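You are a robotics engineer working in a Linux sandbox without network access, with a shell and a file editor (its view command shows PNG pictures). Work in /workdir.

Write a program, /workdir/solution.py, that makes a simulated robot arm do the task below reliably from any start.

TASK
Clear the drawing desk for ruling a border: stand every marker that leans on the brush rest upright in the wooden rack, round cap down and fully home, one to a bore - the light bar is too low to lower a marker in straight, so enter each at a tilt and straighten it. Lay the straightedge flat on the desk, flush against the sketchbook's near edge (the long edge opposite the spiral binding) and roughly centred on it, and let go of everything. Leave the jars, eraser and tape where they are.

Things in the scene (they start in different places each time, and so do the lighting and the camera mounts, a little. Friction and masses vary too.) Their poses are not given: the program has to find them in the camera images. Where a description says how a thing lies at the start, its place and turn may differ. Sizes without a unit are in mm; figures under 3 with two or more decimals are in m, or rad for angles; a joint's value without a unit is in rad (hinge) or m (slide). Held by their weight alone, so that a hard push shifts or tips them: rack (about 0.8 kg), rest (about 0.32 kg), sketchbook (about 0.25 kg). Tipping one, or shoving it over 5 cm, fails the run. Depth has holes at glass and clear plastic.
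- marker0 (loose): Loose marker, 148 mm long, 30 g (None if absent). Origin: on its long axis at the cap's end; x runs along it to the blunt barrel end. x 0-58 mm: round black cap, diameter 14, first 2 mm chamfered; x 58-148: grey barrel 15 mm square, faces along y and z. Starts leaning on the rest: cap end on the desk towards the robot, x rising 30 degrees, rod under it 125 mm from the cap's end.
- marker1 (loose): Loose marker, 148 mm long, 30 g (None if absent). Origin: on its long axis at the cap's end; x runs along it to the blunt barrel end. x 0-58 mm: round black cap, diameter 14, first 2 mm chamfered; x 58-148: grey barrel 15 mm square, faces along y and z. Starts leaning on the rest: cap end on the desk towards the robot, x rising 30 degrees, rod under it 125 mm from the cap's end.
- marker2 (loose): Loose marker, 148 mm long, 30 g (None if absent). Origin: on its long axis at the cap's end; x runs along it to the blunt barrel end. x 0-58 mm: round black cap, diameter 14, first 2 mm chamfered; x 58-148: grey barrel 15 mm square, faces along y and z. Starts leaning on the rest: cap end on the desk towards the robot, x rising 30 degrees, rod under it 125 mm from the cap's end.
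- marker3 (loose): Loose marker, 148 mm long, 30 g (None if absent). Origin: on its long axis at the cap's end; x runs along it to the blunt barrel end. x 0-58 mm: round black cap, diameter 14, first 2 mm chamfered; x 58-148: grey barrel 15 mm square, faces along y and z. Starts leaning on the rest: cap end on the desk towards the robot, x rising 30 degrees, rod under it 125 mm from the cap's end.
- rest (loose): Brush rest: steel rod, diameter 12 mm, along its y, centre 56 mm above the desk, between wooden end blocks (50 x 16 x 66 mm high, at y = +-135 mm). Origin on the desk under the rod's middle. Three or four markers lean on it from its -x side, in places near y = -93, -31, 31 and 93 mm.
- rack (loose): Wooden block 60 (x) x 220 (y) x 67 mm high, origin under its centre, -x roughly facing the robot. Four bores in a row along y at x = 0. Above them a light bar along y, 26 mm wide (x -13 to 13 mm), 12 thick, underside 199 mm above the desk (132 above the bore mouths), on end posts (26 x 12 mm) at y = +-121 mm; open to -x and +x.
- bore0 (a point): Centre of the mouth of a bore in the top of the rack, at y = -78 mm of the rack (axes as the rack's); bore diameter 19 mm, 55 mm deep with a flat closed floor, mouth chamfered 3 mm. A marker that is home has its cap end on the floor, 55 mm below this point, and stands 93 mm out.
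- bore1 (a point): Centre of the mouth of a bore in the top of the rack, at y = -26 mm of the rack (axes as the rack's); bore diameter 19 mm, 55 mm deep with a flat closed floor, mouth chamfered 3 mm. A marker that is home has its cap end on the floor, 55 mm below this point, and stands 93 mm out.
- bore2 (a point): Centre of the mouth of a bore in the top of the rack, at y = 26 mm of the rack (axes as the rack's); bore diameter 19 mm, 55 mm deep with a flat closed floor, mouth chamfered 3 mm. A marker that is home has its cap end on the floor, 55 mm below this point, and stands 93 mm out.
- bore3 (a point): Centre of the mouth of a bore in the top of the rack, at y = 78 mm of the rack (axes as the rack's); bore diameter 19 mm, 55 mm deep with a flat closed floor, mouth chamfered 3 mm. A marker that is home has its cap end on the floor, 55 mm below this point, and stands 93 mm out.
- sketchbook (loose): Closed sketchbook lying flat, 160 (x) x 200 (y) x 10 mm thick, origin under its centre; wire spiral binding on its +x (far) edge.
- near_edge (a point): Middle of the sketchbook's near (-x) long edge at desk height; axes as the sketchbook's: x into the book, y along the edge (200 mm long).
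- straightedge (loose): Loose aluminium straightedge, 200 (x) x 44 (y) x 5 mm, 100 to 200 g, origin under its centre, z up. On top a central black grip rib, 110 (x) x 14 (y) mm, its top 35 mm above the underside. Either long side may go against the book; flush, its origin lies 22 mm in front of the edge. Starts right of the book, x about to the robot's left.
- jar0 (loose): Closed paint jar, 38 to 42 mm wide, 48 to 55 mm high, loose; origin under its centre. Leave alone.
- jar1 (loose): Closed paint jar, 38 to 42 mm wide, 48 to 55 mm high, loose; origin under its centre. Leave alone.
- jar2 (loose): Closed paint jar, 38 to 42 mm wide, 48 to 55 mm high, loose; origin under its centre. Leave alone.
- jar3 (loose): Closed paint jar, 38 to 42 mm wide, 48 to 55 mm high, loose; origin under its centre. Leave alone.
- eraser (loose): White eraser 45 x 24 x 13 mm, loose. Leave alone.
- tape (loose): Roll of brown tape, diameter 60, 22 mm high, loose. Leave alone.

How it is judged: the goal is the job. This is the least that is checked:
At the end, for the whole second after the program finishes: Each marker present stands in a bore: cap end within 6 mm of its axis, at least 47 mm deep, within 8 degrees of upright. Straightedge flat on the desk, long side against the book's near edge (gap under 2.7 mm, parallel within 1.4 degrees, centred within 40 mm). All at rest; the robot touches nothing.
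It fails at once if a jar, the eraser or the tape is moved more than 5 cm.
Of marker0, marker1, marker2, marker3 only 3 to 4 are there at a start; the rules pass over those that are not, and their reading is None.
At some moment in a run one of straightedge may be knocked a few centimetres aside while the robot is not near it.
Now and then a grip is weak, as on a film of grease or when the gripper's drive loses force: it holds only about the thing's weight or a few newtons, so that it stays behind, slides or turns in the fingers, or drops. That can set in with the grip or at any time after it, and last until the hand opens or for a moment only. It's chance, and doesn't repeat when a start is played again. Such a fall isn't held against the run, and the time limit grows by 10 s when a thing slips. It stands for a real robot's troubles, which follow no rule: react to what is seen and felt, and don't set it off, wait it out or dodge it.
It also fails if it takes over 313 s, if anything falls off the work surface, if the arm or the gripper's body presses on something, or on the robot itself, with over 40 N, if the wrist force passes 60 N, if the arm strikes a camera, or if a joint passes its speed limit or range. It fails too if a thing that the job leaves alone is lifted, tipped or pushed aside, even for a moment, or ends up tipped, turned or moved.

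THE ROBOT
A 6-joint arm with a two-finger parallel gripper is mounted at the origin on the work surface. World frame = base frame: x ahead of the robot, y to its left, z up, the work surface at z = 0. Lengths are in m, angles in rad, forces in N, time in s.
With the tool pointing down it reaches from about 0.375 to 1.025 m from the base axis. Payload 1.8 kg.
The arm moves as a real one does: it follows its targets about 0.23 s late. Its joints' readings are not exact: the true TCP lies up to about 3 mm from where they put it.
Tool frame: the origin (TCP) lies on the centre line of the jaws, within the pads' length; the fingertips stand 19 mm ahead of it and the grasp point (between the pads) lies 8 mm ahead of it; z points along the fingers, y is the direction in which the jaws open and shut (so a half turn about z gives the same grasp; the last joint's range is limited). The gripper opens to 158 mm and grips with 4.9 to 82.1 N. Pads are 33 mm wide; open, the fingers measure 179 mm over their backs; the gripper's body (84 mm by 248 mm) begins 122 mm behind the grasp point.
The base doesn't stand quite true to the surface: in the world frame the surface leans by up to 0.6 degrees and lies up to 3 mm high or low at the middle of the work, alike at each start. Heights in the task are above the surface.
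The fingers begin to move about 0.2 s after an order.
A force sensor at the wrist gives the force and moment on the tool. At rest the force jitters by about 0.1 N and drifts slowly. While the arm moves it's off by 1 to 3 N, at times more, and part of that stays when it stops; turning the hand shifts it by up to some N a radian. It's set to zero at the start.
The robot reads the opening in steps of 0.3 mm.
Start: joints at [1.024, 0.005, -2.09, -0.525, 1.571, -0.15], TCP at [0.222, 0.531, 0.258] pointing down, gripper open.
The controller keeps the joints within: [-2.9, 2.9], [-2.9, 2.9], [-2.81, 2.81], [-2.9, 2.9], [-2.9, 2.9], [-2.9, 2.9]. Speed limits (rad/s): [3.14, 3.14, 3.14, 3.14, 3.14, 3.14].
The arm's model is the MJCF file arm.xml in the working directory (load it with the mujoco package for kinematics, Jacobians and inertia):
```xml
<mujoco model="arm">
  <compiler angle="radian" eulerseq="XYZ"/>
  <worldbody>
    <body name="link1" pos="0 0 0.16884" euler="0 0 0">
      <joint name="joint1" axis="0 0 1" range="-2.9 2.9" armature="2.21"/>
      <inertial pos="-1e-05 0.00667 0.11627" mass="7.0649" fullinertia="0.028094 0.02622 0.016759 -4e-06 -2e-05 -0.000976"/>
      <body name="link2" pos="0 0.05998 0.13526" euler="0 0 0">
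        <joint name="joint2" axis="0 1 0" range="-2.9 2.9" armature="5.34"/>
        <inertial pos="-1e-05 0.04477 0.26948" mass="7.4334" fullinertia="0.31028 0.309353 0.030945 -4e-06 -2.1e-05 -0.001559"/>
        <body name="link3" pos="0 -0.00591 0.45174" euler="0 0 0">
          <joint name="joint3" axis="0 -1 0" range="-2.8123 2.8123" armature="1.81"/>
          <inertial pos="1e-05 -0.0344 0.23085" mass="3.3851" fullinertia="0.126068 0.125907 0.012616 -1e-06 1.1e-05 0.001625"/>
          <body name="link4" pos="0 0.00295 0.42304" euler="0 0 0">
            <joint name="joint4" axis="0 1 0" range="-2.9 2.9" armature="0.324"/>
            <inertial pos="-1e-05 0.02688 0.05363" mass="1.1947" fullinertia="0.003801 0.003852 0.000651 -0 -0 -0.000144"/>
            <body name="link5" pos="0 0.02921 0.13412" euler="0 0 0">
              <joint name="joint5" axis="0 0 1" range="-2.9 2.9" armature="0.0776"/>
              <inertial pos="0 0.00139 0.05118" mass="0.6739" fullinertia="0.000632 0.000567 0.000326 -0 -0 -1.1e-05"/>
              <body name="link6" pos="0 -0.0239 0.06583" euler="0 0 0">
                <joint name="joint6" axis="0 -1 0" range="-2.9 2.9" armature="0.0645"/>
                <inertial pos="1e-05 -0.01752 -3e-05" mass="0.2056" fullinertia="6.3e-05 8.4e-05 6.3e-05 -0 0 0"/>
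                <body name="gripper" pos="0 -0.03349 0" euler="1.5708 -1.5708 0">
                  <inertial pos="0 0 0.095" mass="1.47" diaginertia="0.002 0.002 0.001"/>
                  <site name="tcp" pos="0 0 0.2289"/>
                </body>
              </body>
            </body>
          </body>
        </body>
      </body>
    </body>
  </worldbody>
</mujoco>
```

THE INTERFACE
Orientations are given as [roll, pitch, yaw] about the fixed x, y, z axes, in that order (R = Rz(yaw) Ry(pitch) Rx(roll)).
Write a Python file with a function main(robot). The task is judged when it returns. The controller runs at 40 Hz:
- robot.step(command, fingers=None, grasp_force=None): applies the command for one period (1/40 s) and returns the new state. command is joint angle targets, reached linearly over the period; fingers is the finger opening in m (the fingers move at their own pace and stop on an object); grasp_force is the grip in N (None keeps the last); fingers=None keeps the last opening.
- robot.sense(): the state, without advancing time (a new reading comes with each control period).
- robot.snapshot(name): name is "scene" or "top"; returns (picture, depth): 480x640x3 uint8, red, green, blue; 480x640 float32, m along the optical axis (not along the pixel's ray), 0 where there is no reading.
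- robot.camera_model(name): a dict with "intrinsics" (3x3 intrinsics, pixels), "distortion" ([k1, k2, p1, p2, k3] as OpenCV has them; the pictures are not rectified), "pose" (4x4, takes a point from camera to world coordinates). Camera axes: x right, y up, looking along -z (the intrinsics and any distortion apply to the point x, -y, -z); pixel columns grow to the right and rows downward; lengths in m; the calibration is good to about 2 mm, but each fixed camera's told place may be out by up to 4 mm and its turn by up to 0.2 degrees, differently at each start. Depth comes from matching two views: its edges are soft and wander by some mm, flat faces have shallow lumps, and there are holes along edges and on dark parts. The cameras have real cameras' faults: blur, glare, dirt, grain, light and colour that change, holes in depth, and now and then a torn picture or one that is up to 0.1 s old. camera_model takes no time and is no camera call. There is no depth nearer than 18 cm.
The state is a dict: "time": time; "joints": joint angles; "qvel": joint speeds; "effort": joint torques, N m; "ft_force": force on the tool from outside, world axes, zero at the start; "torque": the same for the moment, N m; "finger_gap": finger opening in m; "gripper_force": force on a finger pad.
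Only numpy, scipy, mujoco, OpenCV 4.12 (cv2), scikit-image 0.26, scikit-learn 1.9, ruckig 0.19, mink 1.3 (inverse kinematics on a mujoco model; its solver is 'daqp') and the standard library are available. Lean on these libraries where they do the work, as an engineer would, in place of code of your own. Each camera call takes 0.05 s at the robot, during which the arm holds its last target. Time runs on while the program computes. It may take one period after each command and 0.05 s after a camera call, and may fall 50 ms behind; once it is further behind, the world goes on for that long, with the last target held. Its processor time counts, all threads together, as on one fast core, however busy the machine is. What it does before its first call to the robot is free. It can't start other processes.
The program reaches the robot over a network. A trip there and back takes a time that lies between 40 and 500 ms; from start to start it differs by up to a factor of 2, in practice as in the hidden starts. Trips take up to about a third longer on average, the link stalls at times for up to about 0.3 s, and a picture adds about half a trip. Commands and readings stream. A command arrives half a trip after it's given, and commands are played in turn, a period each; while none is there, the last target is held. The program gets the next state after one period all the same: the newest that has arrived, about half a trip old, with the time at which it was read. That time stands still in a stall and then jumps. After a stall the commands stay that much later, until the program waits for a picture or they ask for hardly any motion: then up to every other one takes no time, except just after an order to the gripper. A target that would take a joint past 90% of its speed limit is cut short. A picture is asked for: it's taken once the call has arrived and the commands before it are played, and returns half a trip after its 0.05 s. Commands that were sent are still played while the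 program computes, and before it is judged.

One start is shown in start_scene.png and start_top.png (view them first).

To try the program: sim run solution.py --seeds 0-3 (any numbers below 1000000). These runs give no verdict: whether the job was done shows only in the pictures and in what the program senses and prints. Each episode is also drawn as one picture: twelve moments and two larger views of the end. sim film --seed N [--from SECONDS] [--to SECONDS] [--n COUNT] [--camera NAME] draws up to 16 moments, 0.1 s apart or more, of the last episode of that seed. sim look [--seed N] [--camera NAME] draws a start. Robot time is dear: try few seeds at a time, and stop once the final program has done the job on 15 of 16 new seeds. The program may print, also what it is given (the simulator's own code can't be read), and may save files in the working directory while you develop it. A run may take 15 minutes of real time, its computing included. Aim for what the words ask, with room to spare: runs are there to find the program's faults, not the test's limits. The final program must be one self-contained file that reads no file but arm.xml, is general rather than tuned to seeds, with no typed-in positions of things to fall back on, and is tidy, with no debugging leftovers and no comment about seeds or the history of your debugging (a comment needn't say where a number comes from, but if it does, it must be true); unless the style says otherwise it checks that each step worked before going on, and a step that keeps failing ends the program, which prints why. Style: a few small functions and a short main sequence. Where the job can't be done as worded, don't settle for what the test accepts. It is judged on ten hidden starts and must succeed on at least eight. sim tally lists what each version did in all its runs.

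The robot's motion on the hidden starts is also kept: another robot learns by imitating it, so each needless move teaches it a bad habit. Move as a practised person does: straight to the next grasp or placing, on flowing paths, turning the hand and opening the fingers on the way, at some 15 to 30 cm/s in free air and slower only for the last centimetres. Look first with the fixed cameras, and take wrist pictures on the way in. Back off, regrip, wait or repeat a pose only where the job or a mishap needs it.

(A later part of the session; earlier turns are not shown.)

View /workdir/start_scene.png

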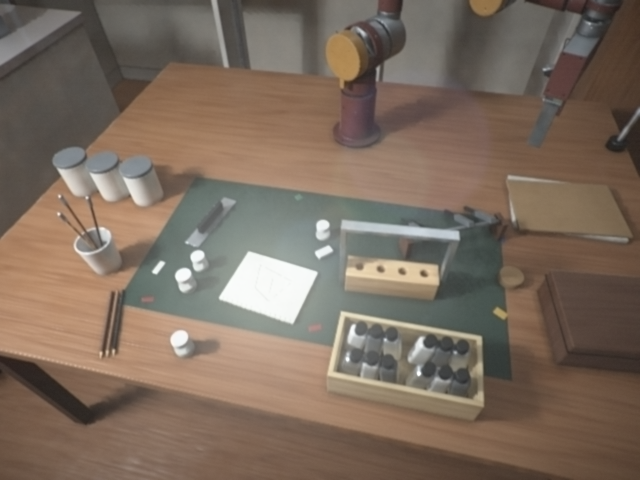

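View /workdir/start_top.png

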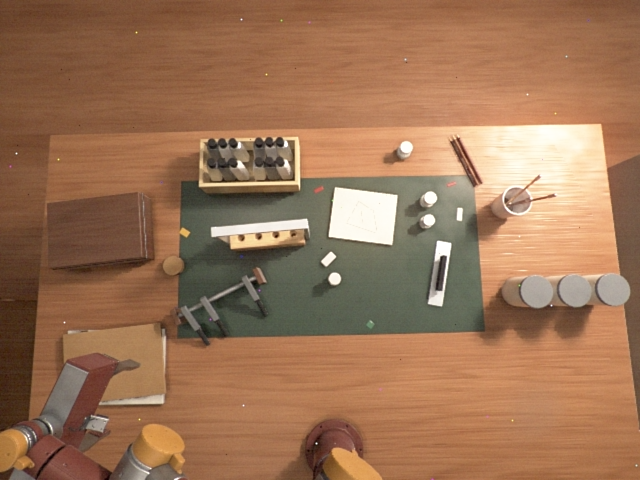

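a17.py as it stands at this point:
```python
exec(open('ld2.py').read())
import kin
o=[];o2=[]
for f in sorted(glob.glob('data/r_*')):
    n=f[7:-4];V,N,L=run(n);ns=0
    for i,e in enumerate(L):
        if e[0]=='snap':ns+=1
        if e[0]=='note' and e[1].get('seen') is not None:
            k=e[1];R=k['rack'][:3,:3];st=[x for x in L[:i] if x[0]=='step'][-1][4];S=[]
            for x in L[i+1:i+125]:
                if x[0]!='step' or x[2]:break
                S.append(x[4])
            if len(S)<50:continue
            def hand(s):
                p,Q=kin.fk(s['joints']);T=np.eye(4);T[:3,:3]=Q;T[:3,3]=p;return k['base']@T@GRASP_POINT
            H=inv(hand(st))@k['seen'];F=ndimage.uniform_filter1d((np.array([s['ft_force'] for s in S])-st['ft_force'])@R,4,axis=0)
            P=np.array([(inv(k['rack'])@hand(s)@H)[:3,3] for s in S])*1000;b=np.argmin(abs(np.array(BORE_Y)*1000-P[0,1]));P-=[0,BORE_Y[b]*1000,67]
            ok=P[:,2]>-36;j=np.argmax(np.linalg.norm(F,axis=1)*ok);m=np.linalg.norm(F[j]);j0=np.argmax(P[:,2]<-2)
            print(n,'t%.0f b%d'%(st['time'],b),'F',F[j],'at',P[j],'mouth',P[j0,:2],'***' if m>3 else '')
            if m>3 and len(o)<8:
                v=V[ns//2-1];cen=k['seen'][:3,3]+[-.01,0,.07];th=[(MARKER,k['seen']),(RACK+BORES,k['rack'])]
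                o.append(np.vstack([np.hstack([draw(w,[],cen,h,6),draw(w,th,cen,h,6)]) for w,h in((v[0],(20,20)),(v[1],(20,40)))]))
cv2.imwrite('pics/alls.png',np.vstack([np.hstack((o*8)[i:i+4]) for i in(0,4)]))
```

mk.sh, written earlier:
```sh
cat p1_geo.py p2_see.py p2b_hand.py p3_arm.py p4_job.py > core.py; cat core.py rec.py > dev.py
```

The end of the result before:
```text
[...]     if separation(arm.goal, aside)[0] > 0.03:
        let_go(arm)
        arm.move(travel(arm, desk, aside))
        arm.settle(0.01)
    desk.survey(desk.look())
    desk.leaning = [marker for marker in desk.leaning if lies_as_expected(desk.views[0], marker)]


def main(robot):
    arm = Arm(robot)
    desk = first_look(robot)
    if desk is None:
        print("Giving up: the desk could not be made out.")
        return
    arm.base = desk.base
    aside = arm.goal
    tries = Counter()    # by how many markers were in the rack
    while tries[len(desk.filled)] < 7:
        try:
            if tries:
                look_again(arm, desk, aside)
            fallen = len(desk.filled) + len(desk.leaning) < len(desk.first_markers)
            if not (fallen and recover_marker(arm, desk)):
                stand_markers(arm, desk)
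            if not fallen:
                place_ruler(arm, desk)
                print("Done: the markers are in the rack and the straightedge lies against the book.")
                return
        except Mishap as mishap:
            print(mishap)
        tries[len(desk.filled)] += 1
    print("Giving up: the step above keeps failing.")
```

```bash
cd /workdir; cat > a20.py <<'E'
exec(open('ld2.py').read())
for f in sorted(glob.glob('data/g_*')):
    d=Desk(Fake(pickle.load(open(f,'rb'))));d.forget(RULER,d.ruler);g=nearest_turn(d.ruler,DOWN);p=d.book@at(FLUSH_X,0,yaw=np.pi/2);e=nearest_turn(p,g)
    H=between(at(z=.03)@g,at(z=.03)@e,np.linspace(0,1,20))
    print('%.0f %.0f %.0f'%(1e3*d.clearance(GRIPPER_BODY,H),1e3*d.clearance(GRIPPER_BODY,[e,at(z=.09)@e]),1e3*d.clearance([box((-100,100),(-8,32),(0,60))],[p])),end=' | ')
E
python a20.py; mv data/r_* data/old; sim run dev.py --seeds 100-105 | grep -v drawn; python a17.py
```

```text
50 50 1 | 46 50 4 | 49 50 13 | 50 50 15 | 46 50 12 | 46 50 14 | 50 50 15 | 45 50 14 | 50 50 13 | 50 50 12 | 46 50 13 | 50 50 16 | 50 50 15 | 47 50 -1 | 46 50 15 | 45 50 16 | seed 100: ran (65.78 s, 1.58 s of it while the program computed)
  peaks (forces smoothed over 0.04 s; joint_speed as a share of its limit): {'wrist_N': 22.67, 'joint_speed': 0.51}
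  printed:
    data/r_479993.pkl
     t6.5 slip [ 0.39 -0.07 -1.23 -0.37] solid 0.73 [34 37 32 54 -1 47 32]
     t16.4 slip [-0.65  1.72 -3.23  0.09] solid 0.64 [56 43 43 42 12 77 66]
    the hand met something on its way to a grasp
     t25.3 stray [0.34 0.35 0.  ] [0.82 0.28 0.5 ] 0
      rooms 241 [5.53 6.   6.  ]
      grasp [82.  0.  8.] [ 0.48  0.15 -0.86]
     t40.5 slip [-2.04  1.84  0.76  0.15] solid 0.72 [53 34 -2 37  8 75 67]
     t50.0 slip [-1.32  0.57  0.37 -0.93] solid 0.69 [ 53  40  33  44 -11  77  57]
     t56.9 flush [  13.85 -300.11    0.  ] 54.25 book moved []
     t64.1 flush [ 0.44 -1.03  0.  ] -0.07 book moved [array([ 1.95, -0.35])]
    Done: the markers are in the rack and the straightedge lies against the book.
seed 101: ran (51.94 s, 0.94 s of it while the program computed)
  peaks (forces smoothed over 0.04 s; joint_speed as a share of its limit): {'wrist_N': 3.36, 'joint_speed': 0.52}
  printed:
    data/r_468822.pkl
     t6.7 slip [-2.27  0.7   1.    0.12] solid 0.73 [64 68 71 63 44 39 57]
     t16.5 slip [-0.66 -0.74 -0.11 -0.28] solid 0.68 [66 64 62 65 42 51 36]
     t26.4 slip [-1.41  0.64 -2.18  0.  ] solid 0.70 [65 60 53 63 42 59 66]
     t36.4 slip [ 4.13 -0.88 -1.9  -0.06] solid 0.55 [49 57 60  0 62 59 46]
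     t42.8 flush [  67.4  -252.76    0.  ] 57.27 book moved []
     t50.3 flush [-0.06 -2.54  0.  ] -0.25 book moved [array([ 4.27, -1.4 ])]
    Done: the markers are in the rack and the straightedge lies against the book.
seed 102: ran (41.78 s, 0.86 s of it while the program computed)
  peaks (forces smoothed over 0.04 s; joint_speed as a share of its limit): {'wrist_N': 3.99, 'joint_speed': 0.52}
  printed:
    data/r_462263.pkl
     t6.9 slip [-2.26  0.39 -2.75 -0.1 ] solid 0.69 [54 57 52 57 29 69 66]
     t16.6 slip [-1.57  1.01 -0.89 -0.  ] solid 0.66 [44 56 50 55 40 70 73]
     t26.1 slip [-1.79  0.66  0.42 -0.08] solid 0.67 [48 55 59 62 42 58 56]
     t32.7 flush [  34.58 -228.41    0.  ] 57.13 book moved []
     t40.0 flush [-0.31 -3.16  0.  ] 0.54 book moved [array([ 4.36, -0.7 ])]
    Done: the markers are in the rack and the straightedge lies against the book.
seed 103: ran (53.98 s, 0.97 s of it while the program computed)
  peaks (forces smoothed over 0.04 s; joint_speed as a share of its limit): {'wrist_N': 3.15, 'joint_speed': 0.51}
  printed:
    data/r_474106.pkl
     t7.3 slip [ 0.32 -0.47 -0.05 -0.18] solid 0.66 [80 67 68 68 55 49 60]
     t17.5 slip [-3.06  1.05 -0.68 -0.13] solid 0.61 [75 65 76 77 64 44 60]
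     t27.9 slip [-2.15 -0.67 -0.29  0.08] solid 0.72 [69 73 74 74 57 42 58]
     t37.9 slip [ 2.46  0.06 -1.5  -0.05] solid 0.65 [ 76  68  68 -11  64  58  63]
     t44.4 flush [  87.95 -254.52    0.  ] 55.96 book moved []
     t52.1 flush [  1.26 -10.73   0.  ] -0.36 book moved [array([ 2.98, -2.24])]
    Done: the markers are in the rack and the straightedge lies against the book.
seed 104: ran (43.14 s, 0.87 s of it while the program computed)
  peaks (forces smoothed over 0.04 s; joint_speed as a share of its limit): {'wrist_N': 3.78, 'joint_speed': 0.51}
  printed:
    data/r_486988.pkl
     t6.5 slip [-0.59 -0.74 -0.23  0.21] solid 0.71 [59 62 59 59 44 71 50]
     t16.6 slip [-2.51  1.99 -0.78 -0.08] solid 0.61 [53 52 63 51 38 73 58]
     t26.7 slip [ 0.39  1.05 -0.45  0.28] solid 0.68 [64 49 57 25 35 65 37]
     t33.5 flush [  36.76 -177.46    0.  ] 57.13 book moved []
     t41.4 flush [-0.76  0.59  0.  ] 0.5 book moved [array([ 3.95, -1.74])]
    Done: the markers are in the rack and the straightedge lies against the book.
seed 105: ran (43.67 s, 0.86 s of it while the program computed)
  peaks (forces smoothed over 0.04 s; joint_speed as a share of its limit): {'wrist_N': 3.88, 'joint_speed': 0.51}
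  printed:
    data/r_457862.pkl
     t7.7 slip [-2.86  1.03 -0.82 -0.3 ] solid 0.67 [44 70 73 73 47 46 40]
     t17.9 slip [-0.   -0.11  0.38 -0.3 ] solid 0.71 [73 67 69 67 39 53 77]
     t28.0 slip [-2.61 -0.25  0.48 -0.54] solid 0.70 [66 71 56 66 47 38 59]
     t34.6 flush [ 212.   -152.54    0.  ] 56.84 book moved []
     t42.0 flush [-1.29 -1.15  0.  ] 0.0 book moved [array([ 4.01, -1.2 ])]
    Done: the markers are in the rack and the straightedge lies against the book.
6 run
457862 t8 b2 F [1.6 1.4 2. ] at [ -0.7  -1.4 -21.4] mouth [-1.  1.] 
457862 t18 b1 F [ 1.8 -0.2  1.2] at [ -1.    0.3 -21.1] mouth [-1.2  0.3] 
457862 t28 b3 F [-1.8 -1.5  1.4] at [ -0.4  -0.6 -27.4] mouth [-1.2 -0.2] 
462263 t7 b2 F [0.5 0.2 0.6] at [ -1.   -0.1 -35.8] mouth [-1.1 -0. ] 
462263 t17 b3 F [ 1.2 -0.4  0.5] at [ -1.3  -0.5 -20.6] mouth [-1.2 -0.2] 
462263 t26 b1 F [-1.2  1.2  1.3] at [ -0.3  -2.2 -29. ] mouth [-1.4  0.4] 
468822 t7 b2 F [1.5 0.5 1.4] at [ -0.5  -0.8 -17.8] mouth [-1.6 -0. ] 
468822 t16 b1 F [ 1.2 -1.4  1.3] at [ -1.   -0.4 -21.6] mouth [-1.2 -0.5] 
468822 t26 b3 F [ 1.7 -0.6  2.3] at [ -0.4  -0.5 -15.9] mouth [-1.3 -0.3] 
468822 t36 b0 F [ 1.5 -0.9  2.2] at [ -0.6  -0.2 -16.1] mouth [-1.2 -0.4] 
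474106 t7 b1 F [1.1 0.3 0.9] at [ -0.7   0.4 -17.7] mouth [-1.3  0.4] 
474106 t17 b2 F [-0.2 -0.4  0.7] at [-6.6 -1.8 10.4] mouth [-1.5 -0. ] 
474106 t28 b3 F [ 1.1 -0.6  1.5] at [ -0.8  -0.3 -17.7] mouth [-1.5 -1.5] 
474106 t38 b0 F [1.5 0.1 1.6] at [ -0.3   0.3 -15.5] mouth [-1.2  0.2] 
479993 t6 b0 F [2.  0.2 1.4] at [ -0.8  -0.7 -20.1] mouth [-1.  -0.9] 
479993 t16 b2 F [ 1.7 -0.1  1.8] at [  0.   -0.2 -12.7] mouth [-1.2 -0.2] 
479993 t41 b3 F [ 0.7 -0.   0.4] at [ -1.3  -0.6 -21.7] mouth [-1.4 -0. ] 
479993 t50 b1 F [2.1 0.3 1.2] at [ -0.9  -0.3 -18.8] mouth [-1.2 -0. ] 
486988 t7 b2 F [ 1.5 -0.2  0.8] at [ -1.   -0.1 -20.2] mouth [-1.6  0.1] 
486988 t17 b3 F [ 0.1  0.2 -0.7] at [ -1.9  -0.2 -21.6] mouth [-1.2 -0.1] 
486988 t27 b1 F [-0.6  0.   0.4] at [ -0.6  -1.6 -12.5] mouth [-1.5 -0.2] 
Traceback (most recent call last):
  File "/workdir/a17.py", line 23, in <module>
    cv2.imwrite('pics/alls.png',np.vstack([np.hstack((o*8)[i:i+4]) for i in(0,4)]))
                                           ~~~~~~~~~^^^^^^^^^^^^^^
ValueError: need at least one array to concatenate
```

```bash
cd /workdir; cat mk.sh; wc -l p*.py; cat p3_arm.py p4_job.py
```

```bash
cd /workdir; cat p1_geo.py p2_see.py
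```

```bash
cd /workdir; cat p2b_hand.py rec.py pl.py ld2.py; ls data | head -80; sim tally
```

```text
cat p1_geo.py p2_see.py p2b_hand.py p3_arm.py p4_job.py > core.py; cat core.py rec.py > dev.py
grep -v 'NOTE(' core.py | cat -s > /tmp/s.py; python - <<'P'
import re
s=open('/tmp/s.py').read()
s=re.sub(r'\n+(def |class |@dataclass|# -----)',r'\n\n\n\1',s)
s=re.sub(r'(# -----.*|@dataclass)\n\n\n',lambda m:m.group(1)+('\n' if m.group(1)[0]=='@' else '\n\n'),s)
open('solution.py','w').write(s.rstrip()+'\n')
P
   83 p1_geo.py
  268 p2_see.py
   72 p2b_hand.py
  147 p3_arm.py
  424 p4_job.py
   33 p4_try.py
   15 pl.py
   34 probe.py
 1076 total

# ---------------------------------------------------------------- the arm

PERIOD = 0.025
FAST, BRISK, GENTLE, SLOW, CREEP = 0.28, 0.15, 0.07, 0.045, 0.022    # m/s
TURN_RATE, JOINT_RATE = 1.3, 1.6                      # rad/s
LEAD = 0.08                                           # s of the joints' lag that the targets make up for
SMOOTHING = np.hanning(19) / np.hanning(19).sum()
GRASP_POINT = at(z=0.008)
DOWN = np.diag([1.0, -1, -1, 1])


def between(start, end, shares):
    poses = np.tile(np.eye(4), (len(shares), 1, 1))
    poses[:, :3, :3] = Slerp([0, 1], Rotation.from_matrix([start[:3, :3], end[:3, :3]]))(shares).as_matrix()
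    poses[:, :3, 3] = start[:3, 3] + np.outer(shares, end[:3, 3] - start[:3, 3])
    return poses


def separation(a, b):
    """Distance and angle between two poses."""
    cosine = (np.trace(a[:3, :3].T @ b[:3, :3]) - 1) / 2
    return np.linalg.norm(a[:3, 3] - b[:3, 3]), np.arccos(np.clip(cosine, -1, 1))


class Arm:
    def __init__(self, robot):
        self.model = mujoco.MjModel.from_xml_path("arm.xml")
        self.configuration = mink.Configuration(self.model)
        self.task = mink.FrameTask("tcp", "site", position_cost=1.0, orientation_cost=0.03)
        self.limits = [mink.ConfigurationLimit(self.model, min_distance_from_limits=0.015)]
        self.robot, self.state = robot, robot.sense()
        self.target = np.array(self.state["joints"])
        self.base = np.eye(4)    # the robot's base in the desk frame
        self.just_let_go = False

    def hand_at(self, joints):
        self.configuration.update(joints)
        return self.base @ self.configuration.get_transform_frame_to_world("tcp", "site").as_matrix() @ GRASP_POINT

    @property
    def hand(self):
        return self.hand_at(self.state["joints"])

    @property
    def goal(self):
        return self.hand_at(self.target)

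    def joints_for(self, hand, joints):
        """Inverse kinematics from nearby joints; at a joint's limit the hand's turn gives way, not its place."""
        self.configuration.update(joints)
        self.task.set_target(mink.SE3.from_matrix(inv(self.base) @ hand @ inv(GRASP_POINT)))
        for _ in range(14):
            step = mink.solve_ik(self.configuration, [self.task], 1.0, "daqp", damping=1e-9, limits=self.limits)
            self.configuration.integrate_inplace(step, min(1.0, 0.4 / (np.abs(step).max() + 1e-9)))
            if np.abs(step).max() < 0.01:
                break
        joints = self.configuration.q
        distance, angle = separation(self.hand_at(joints), hand)
        if distance > 0.002 or angle > 12 * DEG:
            raise Mishap("a pose is out of reach")
        return joints

    def reaches(self, hands, spare=0.06):
        """Whether the hand can go through these poses with room in every joint and round the wrist."""
        joints = self.target
        try:
            for hand in hands:
                joints = self.joints_for(hand, joints)
                x, y, z = self.configuration.data.body("link4").xpos
                if (np.abs(joints) > self.model.jnt_range[:, 1] - spare).any() or np.hypot(x, y) < 0.135 or z < 0.1:
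                    return False
        except Mishap:
            return False
        return True

    def plan(self, legs):
        """Joint targets for straight legs (hand pose, speed) with rounded corners, and when each leg starts."""
        pose, knots, times, starts = self.goal, [self.target], [0.0], []
        for goal, speed in legs:
            distance, angle = separation(pose, goal)
            duration = max(distance / speed, angle / TURN_RATE, PERIOD)
            count = int(np.ceil(max(distance / 0.03, angle / 0.15, 1)))
            starts.append(int(times[-1] / PERIOD) + len(SMOOTHING) // 2)
            for hand in between(pose, goal, np.arange(1, count + 1) / count):
                knots.append(self.joints_for(hand, knots[-1]))
                times.append(times[-1] + max(duration / count, np.abs(knots[-1] - knots[-2]).max() / JOINT_RATE))
            pose = goal
        ticks = np.arange(-len(SMOOTHING), times[-1] / PERIOD + len(SMOOTHING)) * PERIOD
        path = np.array([np.convolve(np.interp(ticks, times, joint), SMOOTHING, "valid")
                         for joint in np.transpose(knots)]).T
        return (path + LEAD * np.gradient(path, PERIOD, axis=0))[2:], starts

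    def step(self, target, fingers=None, force=None):
        self.target = target
        self.state = self.robot.step(target, fingers, force)

    def move(self, legs, opening=None, force=None, stop=None):
        """Follows the legs, setting the fingers once they are clear. Returns False if stop() ended it early."""
        path, starts = self.plan(legs)
        clear = starts[1] if self.just_let_go and len(legs) > 1 else 0
        self.just_let_go = False
        for tick, target in enumerate(path):
            if tick == clear:
                self.step(target, opening, force)
            else:
                self.step(target)
            if stop and stop():
                return False
        return True

    def wait(self, done, limit):
        for _ in range(int(limit / PERIOD)):
            if done():
                return True
            self.step(self.target)
        return done()

    def settle(self, within=0.001, limit=1.2):
        goal = self.goal
        self.wait(lambda: separation(self.hand, goal)[0] < within, limit)

    def feel(self, limit):
        """A test for whether the force on the tool has changed by more than limit from now on."""
        start = np.array(self.state["ft_force"])
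        change = np.zeros(3)

        def pressed():
            change[:] += 0.4 * (self.state["ft_force"] - start - change)
            return np.linalg.norm(change) > limit
        return pressed

    def grip(self, width, force):
        """Closes the fingers on a thing; raises unless they stop firmly at its width."""
        self.step(self.target, 0.0, force)
        if not self.wait(lambda: self.holds(width) and self.state["gripper_force"] > 0.6 * force, 1.6):
            raise Mishap("the fingers got no firm grip")

    def holds(self, width):
        return abs(self.state["finger_gap"] - width) < 0.0025

    def release(self, opening):
        self.step(self.target, opening)
        self.just_let_go = True
        if not self.wait(lambda: self.state["finger_gap"] > opening - 0.005, 2.0):
            raise Mishap("the fingers do not open")


# ---------------------------------------------------------------- what is on the desk

class Desk:
    """The two cameras, brought into one frame, and what they last showed."""

    def __init__(self, robot):
        self.cameras = [Camera(robot, name) for name in ("top", "scene")]
        self.first = top, scene = self.look()
        levels = [levelling(desk_plane(view)) for view in self.first]
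        for camera, level in zip(self.cameras, levels):
            camera.pose = level @ camera.pose
        self.rack = find_rack(top)
        disagreement = (self.rack - find_rack(scene))[:2, 3]
        scene.camera.pose = at(*disagreement) @ scene.camera.pose
        self.base = at(*disagreement / 2) @ between(*levels, [0.5])[0]
        self.survey(self.first)
        self.first_markers = list(self.leaning)
        if len(self.leaning) < 3:
            raise Mishap("fewer than three markers are to be seen on the rest")

    def look(self):
        return [camera.look() for camera in self.cameras]

    def survey(self, views):
        """Finds everything in pictures taken with the arm out of the way."""
        top, scene = self.views = views
        points = top.cloud()
        heights = height_map(points)
        self.rack = refine(views, RACK, locate("rack", heights, RACK[1:], (0.19, 0.225), 0.15, 24))
        self.rest = refine([top], REST, locate("brush rest", heights, REST, (0.04, 0.09), 0.04, 48))
        self.book = refine(views, BOOK, locate("sketchbook", heights, BOOK, (0.006, 0.018), 0.006, 24))
        self.ruler = find_ruler([top], points[points[:, 2] > 0.06])
        self.leaning = leaning_markers(top, self.rest)
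        self.filled = filled_bores(scene, self.rack)
        raised = ndimage.binary_opening(np.nan_to_num(heights) > 0.008, np.ones((2, 2)))
        arch = [(x, y, z) for x in (-13, 0, 13) for y, z in [*product(range(-127, 128, 8), (199, 211)),
                                                             *product((-127, -115, 115, 127), range(0, 200, 8))]]
        self.obstacles = np.vstack([np.c_[WINDOW[0] + (np.argwhere(raised) + 0.5) * CELL, heights[raised]],
                                    carry(self.rack, np.array(arch) / 1000)])

    def forget(self, parts, pose):
        """Takes a thing that is about to be grasped out of the obstacles, with the blur round it."""
        whole = np.vstack(parts + [parts[0] - (0, 0, 0.03)])
        self.obstacles = self.obstacles[distance_to([whole], pose, self.obstacles) > 0.008]

    def clearance(self, parts, poses):
        """The least room, up to 5 cm, that the parts have in these poses."""
        room = 0.05
        for pose in poses:
            corners = carry(pose, np.vstack(parts))
            near = cv2.inRange(self.obstacles[None], corners.min(axis=0) - room, corners.max(axis=0) + room)[0] > 0
            room = distance_to(parts, pose, self.obstacles[near]).min(initial=room)
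        return room

    def unexplained(self):
        """Points that were not there at first, or were a marker then, and belong to no known thing."""
        top, first = self.views[0], self.first[0]
        before = cv2.erode(np.where(first.depth > 0, first.depth, 9), np.ones((3, 3)))
        points = top.cloud(0.19)
        points = points[points[:, 2] > 0.008]
        column, row = np.clip(top.camera.project(points)[0].round().astype(int), 0, (639, 479)).T
        new = (cv2.medianBlur(top.depth, 3) < before - 0.006)[row, column]
        for marker in self.first_markers:
            new |= distance_to(MARKER, marker, points) < 0.04
        points = points[new]
        standing = [box((-12, 12), (1000 * BORE_Y[b] - 12, 1000 * BORE_Y[b] + 12), (67, 160)) for b in self.filled]
        known = [(RACK + standing, self.rack), (REST, self.rest), (BOOK, self.book), (RULER, self.ruler)]
        for parts, pose in known + [(MARKER, marker) for marker in self.leaning]:
            points = points[distance_to(parts, pose, points) > 0.006]
        return points


def route(arm, desk, start, goal, held=None):
    """Legs from start to goal through free air: straight, or bent round what is in the way."""
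    def room(hands):
        rooms = [desk.clearance(GRIPPER_BODY, hands), desk.clearance(FINGERS, hands)]
        return min(rooms + ([] if held is None else [desk.clearance(MARKER, hands @ inv(held))]))

    enough = min(0.02, room(np.array([start, goal])) - 0.002)
    bends = sorted(product((0, 0.03, 0.07, 0.11, -0.08), (0, 0.04, 0.1, 0.16)), key=lambda bend: np.hypot(*bend))
    most, best = -1, None
    for (back, up), middle in product(bends, between(start, goal, [0.5, 0.25, 0.75])):
        via = at(x=-back, z=up) @ middle
        hands = np.vstack([between(a, b, np.arange(1, 8) / 7) for a, b in ((start, via), (via, goal))])
        clear = room(hands)
        if clear > most and arm.reaches(hands[1:-2:2], 0.02):
            most, best = clear, via
        if most > enough:
            break
    if most < min(enough, 0.004):
        raise Mishap("there is no free way for the hand")
    return [(best, FAST), (goal, FAST)]


def travel(arm, desk, goal):
    """Legs that take the empty hand to goal, first backing the fingers off what they have just let go."""
    if not arm.just_let_go:
        return route(arm, desk, arm.goal, goal)
    backed = [arm.goal @ at(z=-back) @ pitched(steeper * DEG) for back in (0.07, 0.035, 0) for steeper in (0, 12, 24)]
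    start = next((hand for hand in backed if arm.reaches([hand], 0.03)), arm.goal)
    return [(start, BRISK), *route(arm, desk, start, goal)]


def take(arm, legs, grasp, opening, width, force):
    """Follows the legs to above a grasp, comes straight down and closes the fingers."""
    legs = legs + [(at(z=0.03) @ grasp, BRISK), (grasp, GENTLE)]
    if not arm.move(legs, opening, stop=arm.feel(12)):
        arm.move([(at(z=0.03) @ arm.hand, BRISK)])
        raise Mishap("the hand met something on its way to a grasp")
    arm.settle(0.0015)
    arm.grip(width, force)


def bring(arm, legs, width, **fingers):
    """Carries the held thing along the legs."""
    if not arm.move(legs, stop=lambda: not arm.holds(width), **fingers):
        raise Mishap("what the hand carried slipped out of the fingers")


def let_go(arm):
    """Opens the fingers a little after a mishap."""
    arm.release(max(arm.state["finger_gap"], 0.028))


# ---------------------------------------------------------------- the markers

MARKER_GRIP = 10.0    # N; light, so that a marker that touches the bore turns in the fingers and the rack stays
# Stages on the way into a bore: the cap end's x in the rack (mm), its depth (mm), the tilt to the robot (degrees).
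APPROACH, HOVER, UPRIGHT = (-45, -48, 10), (-10, -16, 14), (-1, 38, 0)
ENTRY = [((-2.5, -6, 14), SLOW), ((-1.3, 5, 13), CREEP), ((-0.4, 16, 11.5), CREEP), ((0, 22, 9), CREEP),
         ((-0.2, 29, 4.5), CREEP), (UPRIGHT, SLOW), ((-1, 52, 0), SLOW)]


def in_bore(rack, bore, stage):
    x, depth, tilt = stage
    return rack @ at(x / 1000, BORE_Y[bore], RACK_TOP - depth / 1000) @ pitched((90 + tilt) * DEG)


def pair_up(arm, desk):
    """A bore for each marker on the rest, and the hand's pose on that marker.

    Leaning the hand towards the rack at the grasp keeps joint 4 in range at the bore,
    but brings the gripper's body nearer to the light bar.
    """
    bores = [bore for bore in range(4) if bore not in desk.filled]
    leans = np.arange(12, 31, 2)
    holds = [at(x=GRASP_ALONG) @ pitched(-(30 + lean) * DEG) @ DOWN for lean in leans]
    costs = np.full((len(desk.leaning), len(bores), len(leans)), 1e6)
    rooms = np.array([[desk.clearance(GRIPPER_BODY, [marker @ held, at(z=0.03) @ marker @ held]) for held in holds]
                      for marker in desk.leaning]).reshape(-1, len(leans))
    for column, bore in enumerate(bores):
        least = bisect(holds, False, key=lambda held: arm.reaches([in_bore(desk.rack, bore, HOVER) @ held]))
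        for row, marker in enumerate(desk.leaning):
            sideways = (inv(desk.rack) @ marker)[1, 3] - BORE_Y[bore]
            cost = (np.maximum(0.025 - rooms[row], 0) * 200) ** 2 + np.abs(leans - 18) / 20 + 5 * sideways ** 2
            costs[row, column, least:] = np.where(rooms[row] > 0.003, cost, 1e6)[least:]
    pairs = list(zip(*linear_sum_assignment(costs.min(axis=2))))
    if any(costs[pair].min() == 1e6 for pair in pairs):
        raise Mishap("no grasp on a marker is clear of the light bar and reaches a bore")
    for r, c in pairs: NOTE(room=rooms[r, costs[r, c].argmin()], bore=bores[c], lean=leans[costs[r, c].argmin()])
    return [(desk.leaning[row], bores[column], holds[costs[row, column].argmin()]) for row, column in pairs]


def free_place(desk):
    """A marker's pose on the rest, clear of the others and if possible of the end blocks."""
    taken = [(inv(desk.rest) @ other)[1, 3] for other in desk.leaning]
    y = max((0.031, -0.031, 0.088, -0.088), key=lambda y: min([0.045] + [abs(y - other) for other in taken]))
    return desk.rest @ at(y=y) @ LEANING @ at(x=0.004)


def lean_on_rest(arm, desk, held, legs):
    """Follows the legs out into free air, carries the held marker on to the rest and lets go of it there."""
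    hands = [at(z=z) @ free_place(desk) @ held for z in (0.002, 0.008, 0.016, 0.028)]
    hand = max(hands, key=lambda hand: min(desk.clearance(GRIPPER_BODY + FINGERS, [hand]), 0.001))
    legs = legs + route(arm, desk, legs[-1][0], at(z=0.085) @ hand, held)
    bring(arm, legs + [(at(z=0.015) @ hand, BRISK)], MARKER_WIDTH)
    arm.move([(hand, CREEP)], stop=arm.feel(3.5))
    arm.release(0.028)


def sight_marker(arm, desk, held):
    """Looks at the marker over a bore. Returns the hand's pose on it, or None if it is not seen."""
    arm.settle()
    desk.views = desk.look()
    desk.rack = refine(desk.views, RACK, desk.rack, 0.002)
    arm.base = at(*hand_error(desk.views, arm.hand)) @ arm.base
    seen = held_marker(*desk.views, arm.hand @ inv(held))
    NOTE(line=arm.hand @ inv(held), seen=seen, rack=desk.rack, base=arm.base, cams=[c.pose for c in desk.cameras])
    return None if seen is None else inv(seen) @ arm.hand


def can_enter(arm, desk, bore, held):
    """Whether a marker that is held like this can be stood in the bore."""
    hover, upright = (in_bore(desk.rack, bore, stage) @ held for stage in (HOVER, UPRIGHT))
    bar_edge = carry(desk.rack, [(-0.013, BORE_Y[bore], z) for z in (0.199, 0.211)])
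    return (held[0, 3] > 0.062 and distance_to(GRIPPER_BODY + FINGERS, upright, bar_edge).min() > 0.004
            and arm.reaches([hover], 0.017))


def enter(arm, desk, bore, held):
    """Puts the marker in at a tilt, straightens it and lowers it. If it catches, returns the legs back out."""
    lowest = 1000 * held[0, 3] - 25    # keeps the fingertips above the rack
    stages = [((x, min(depth, lowest), tilt), speed) for (x, depth, tilt), speed in ENTRY]
    legs = [(in_bore(desk.rack, bore, stage) @ held, speed) for stage, speed in stages]
    finished = arm.move(legs, stop=arm.feel(4.0))
    depth = 1000 * (RACK_TOP - (arm.hand @ inv(held))[2, 3])
    if finished or depth > UPRIGHT[1]:
        return None
    print(f"a marker caught at {depth:.0f} mm on its way into a bore")
    passed = [(pose, SLOW) for (pose, _), (stage, _) in zip(legs, stages) if stage[1] < depth]
    return passed[::-1]


def stand_marker(arm, desk, marker, bore, held):
    """Takes a marker from the rest and stands it in a bore."""
    grasp = marker @ held
    desk.leaning = [other for other in desk.leaning if other is not marker]
    # The room between a closed finger's back and the rest's end block or a neighbour.
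    spare = min([0.109 - abs((inv(desk.rest) @ grasp)[1, 3])]
                + [abs((inv(other) @ grasp)[1, 3]) - 0.0255 for other in desk.leaning])
    desk.forget(MARKER, marker)
    take(arm, travel(arm, desk, at(z=0.08) @ grasp), grasp,
         MARKER_WIDTH + np.clip(spare, 0.009, 0.02), MARKER_WIDTH, MARKER_GRIP)

    lifted, approach = at(z=0.085) @ grasp, in_bore(desk.rack, bore, APPROACH) @ held
    legs = [(at(z=0.02) @ grasp, BRISK), (lifted, FAST), *route(arm, desk, lifted, approach, held)]
    for _ in range(5):
        bring(arm, legs + [(in_bore(desk.rack, bore, HOVER) @ held, BRISK)], MARKER_WIDTH)
        seen = sight_marker(arm, desk, held)
        if seen is None:
            break
        slip, held, legs = separation(inv(seen), inv(held))[0], seen, []
        if not can_enter(arm, desk, bore, held):
            break
        if slip < 0.011 and (legs := enter(arm, desk, bore, held)) is None:
            arm.settle(0.002)
            arm.release(0.031)
            desk.filled.append(bore)
            return
    lean_on_rest(arm, desk, held, legs + [(at(z=0.015) @ approach, BRISK)])
    raise Mishap("a marker could not be put in and went back on the rest")


def stray_grasps(desk, marker):
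    """Grasps on a fallen marker, best first: room, the hand's pose, its pose on the marker, the opening.

    A skewed grasp turns the marker as the fingers shut; the grasp point stays so high that they clear the desk.
    """
    options = []
    for along, skew, pitch, flip in product((82, 68, 98, 40, 112), (0, -22, 22, -42, 42),
                                            (0, -18, 18, -35, 35), (0, 180)):
        rise = 0.011 * np.cos(pitch * DEG) + 0.0165 * abs(np.sin(pitch * DEG)) - 0.003
        grip = at(z=rise) @ pitched(pitch * DEG) @ at(yaw=flip * DEG) @ DOWN
        grasp, held = marker @ at(x=along / 1000, yaw=skew * DEG) @ grip, at(x=along / 1000) @ grip
        half = 14 + 0.45 * abs(skew)
        pads = [box((-17, 17), (side * half, side * (half + 10)), (-70, 11)) for side in (-1, 1)]
        room = min(desk.clearance(GRIPPER_BODY, [grasp, at(z=0.04) @ grasp]) - 0.008, 0.006)
        room = min(room, desk.clearance(pads, [grasp, at(z=0.02) @ grasp]))
        if room > -0.003:
            swept = desk.clearance(MARKER, [grasp @ inv(held)]) if skew else 0.05
            awkward = abs(along - 82) / 30 + abs(skew) / 15 + abs(pitch) / 25 + 4 * (swept < 0.003)
            options.append((room - 0.001 * awkward, grasp, held, half / 500))
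    options.sort(key=lambda option: -option[0])
    NOTE(rooms=sorted(o[0] for o in options))
    return options


def way_up(desk, grasp, held):
    """Legs that lift a fallen marker, drawing it out from under the rod or the light bar if need be."""
    marker = grasp @ inv(held)
    options = []
    for draw in (0, -0.03, 0.03, -0.06, 0.06, -0.09, 0.09):
        drawn = at(*draw * marker[:3, 0] + (0, 0, 0.004)) @ grasp
        hands = np.vstack([between(grasp, drawn, [0.5, 1]), between(drawn, at(z=0.1) @ drawn, np.arange(1, 9) / 8)])
        markers = hands @ inv(held)
        room = min(desk.clearance(MARKER, markers[1:]), desk.clearance(GRIPPER_BODY, hands), 0.006)
        if markers[1, 2, 3] > 0:
            options.append((room - 0.02 * abs(draw), [(drawn, GENTLE), (at(z=0.1) @ drawn, BRISK)]))
    return max(options, key=lambda option: option[0])[1]


def recover_marker(arm, desk):
    """Leans a fallen marker on the rest again. Returns False if it is better to clear the others away first."""
    marker = fallen_marker(desk.views, desk.unexplained())
    obstacles = desk.obstacles
    desk.forget(MARKER, marker)
    NOTE(stray=marker, room=0)
    on_rack = distance_to(RACK[:1], desk.rack, carry(marker, [(0.074, 0, 0)]))[0] < 0.04
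    for room, grasp, held, opening in stray_grasps(desk, marker):
        if room < 0.002 and desk.leaning and not on_rack:
            break
        if arm.reaches([*between(arm.goal, grasp, [0.5, 1]), *between(grasp, free_place(desk) @ held, [0.5, 1])]):
            NOTE(grasp=grasp, held=held)
            take(arm, travel(arm, desk, at(z=0.09) @ grasp), grasp, opening, MARKER_WIDTH, 1.5 * MARKER_GRIP)
            lean_on_rest(arm, desk, held, way_up(desk, grasp, held))
            return True
    desk.obstacles = obstacles
    if not desk.leaning:
        raise Mishap("a fallen marker lies where the hand cannot get at it")
    return False


def stand_markers(arm, desk):
    # An inner marker goes first: the outer ones leave the fingers too little room until the hand has been sighted.
    for job in sorted(pair_up(arm, desk), key=lambda job: abs((inv(desk.rest) @ job[0])[1, 3])):
        stand_marker(arm, desk, *job)


# ---------------------------------------------------------------- the straightedge

RULER_GRIP, SETTING_GRIP = 18.0, 6.0    # N; the light grip lets it settle flat on the desk
RULER_HELD = at(z=0.024) @ DOWN
RULER_OPENING = 0.044
FLUSH_X = -0.102    # the straightedge's origin in the book's frame
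PRESS = 0.0035      # how far past the book's edge it is steered, to close any gap


def nearest_turn(ruler, hand):
    """The hand's pose on the straightedge, the way round that takes less turning."""
    return min((ruler @ at(yaw=yaw) @ RULER_HELD for yaw in (0, np.pi)), key=lambda pose: separation(pose, hand)[1])


def ruler_is_flush(desk):
    pose = inv(desk.book) @ desk.ruler
    NOTE(flush=pose[:3, 3] * 1000 + (102, 0, 0), skew=pose[0, 0] / DEG, book2=desk.book)
    return (abs(pose[0, 3] - FLUSH_X) < 0.004 and abs(pose[1, 3]) < 0.033 and pose[2, 3] < 0.001
            and abs(pose[0, 0]) < 3 * DEG)


def lay_ruler(arm, desk):
    """Takes the straightedge from under the hand, sets it down before the book and slides it flush."""
    grasp = nearest_turn(desk.ruler, arm.goal)
    places = [desk.book @ at(FLUSH_X, y, yaw=np.pi / 2) for y in (0, -0.01, 0.01, -0.02, 0.02)]
    place = max(places, key=lambda pose: min(desk.clearance([box((-100, 100), (-8, 32), (0, 60))], [pose]), 0.008))
    flush, inward = nearest_turn(place, grasp), desk.book[:3, 0]
    before = at(*-0.01 * inward) @ flush
    passed = np.any([distance_to([box((-115, 115), (-37, 37), (0, 100))], hand @ inv(RULER_HELD), desk.obstacles) < 0
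                     for hand in between(grasp, before, np.linspace(0, 0.9, 12))], axis=0)
    lift = at(z=desk.obstacles[passed, 2].max(initial=0.01) + 0.02)
    NOTE(place=place, book=desk.book, ruler=desk.ruler, lift=lift[2, 3], base=arm.base)

    take(arm, [(at(z=0.065) @ grasp, BRISK)], grasp, RULER_OPENING, RIB_WIDTH, RULER_GRIP)
    unloaded = arm.state["ft_force"][2]
    pressed = at(*PRESS * inward) @ flush
    bring(arm, [(lift @ grasp, BRISK), (lift @ before, FAST), (at(z=0.0045) @ before, GENTLE),
                (at(z=0.004) @ pressed, CREEP)], RIB_WIDTH)
    arm.settle(0.001, 0.5)
    if arm.state["ft_force"][2] > unloaded + 2.5:    # it has sunk in the fingers and drags on the desk
        bring(arm, [(at(z=0.007) @ pressed, CREEP)], RIB_WIDTH)
    arm.settle(0.0008)
    bring(arm, [(at(z=-0.0025) @ arm.goal, CREEP)], RIB_WIDTH, opening=0.0, force=SETTING_GRIP)
    arm.release(RULER_OPENING)
    desk.ruler = place


def place_ruler(arm, desk):
    """Lays the straightedge; the looks from above it also check the markers and the result."""
    desk.forget(RULER, desk.ruler)
    desk.ruler = find_ruler(desk.views, desk.obstacles)
    arm.move(travel(arm, desk, at(z=0.11) @ nearest_turn(desk.ruler, DOWN)), RULER_OPENING)
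    for _ in range(5):
        arm.settle(0.006)
        desk.views = _, scene = desk.look()
        if len(filled_bores(scene, desk.rack)) < len(desk.first_markers):
            raise Mishap("a marker is not in its bore")
        desk.ruler = find_ruler(desk.views, desk.obstacles)
        desk.book = refine(desk.views, BOOK, desk.book)
        if ruler_is_flush(desk):
            return
        try:
            lay_ruler(arm, desk)
        except Mishap as mishap:
            print(f"straightedge: {mishap}")
            let_go(arm)
        arm.move([(at(z=0.09) @ arm.goal, BRISK)])
    raise Mishap("the straightedge does not stay against the book")


# ---------------------------------------------------------------- the job

def first_look(robot):
    for _ in range(3):
        try:
            return Desk(robot)
        except Mishap as mishap:
            print(mishap)
    return None


def look_again(arm, desk, aside):
    """Takes the arm out of the cameras' way and finds everything anew."""
    if separation(arm.goal, aside)[0] > 0.03:
        let_go(arm)
        arm.move(travel(arm, desk, aside))
        arm.settle(0.01)
    desk.survey(desk.look())
    desk.leaning = [marker for marker in desk.leaning if lies_as_expected(desk.views[0], marker)]


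def main(robot):
    arm = Arm(robot)
    desk = first_look(robot)
    if desk is None:
        print("Giving up: the desk could not be made out.")
        return
    arm.base = desk.base
    aside = arm.goal
    tries = Counter()    # by how many markers were in the rack
    while tries[len(desk.filled)] < 7:
        try:
            if tries:
                look_again(arm, desk, aside)
            fallen = len(desk.filled) + len(desk.leaning) < len(desk.first_markers)
            if not (fallen and recover_marker(arm, desk)):
                stand_markers(arm, desk)
            if not fallen:
                place_ruler(arm, desk)
                print("Done: the markers are in the rack and the straightedge lies against the book.")
                return
        except Mishap as mishap:
            print(mishap)
        tries[len(desk.filled)] += 1
    print("Giving up: the step above keeps failing.")
```

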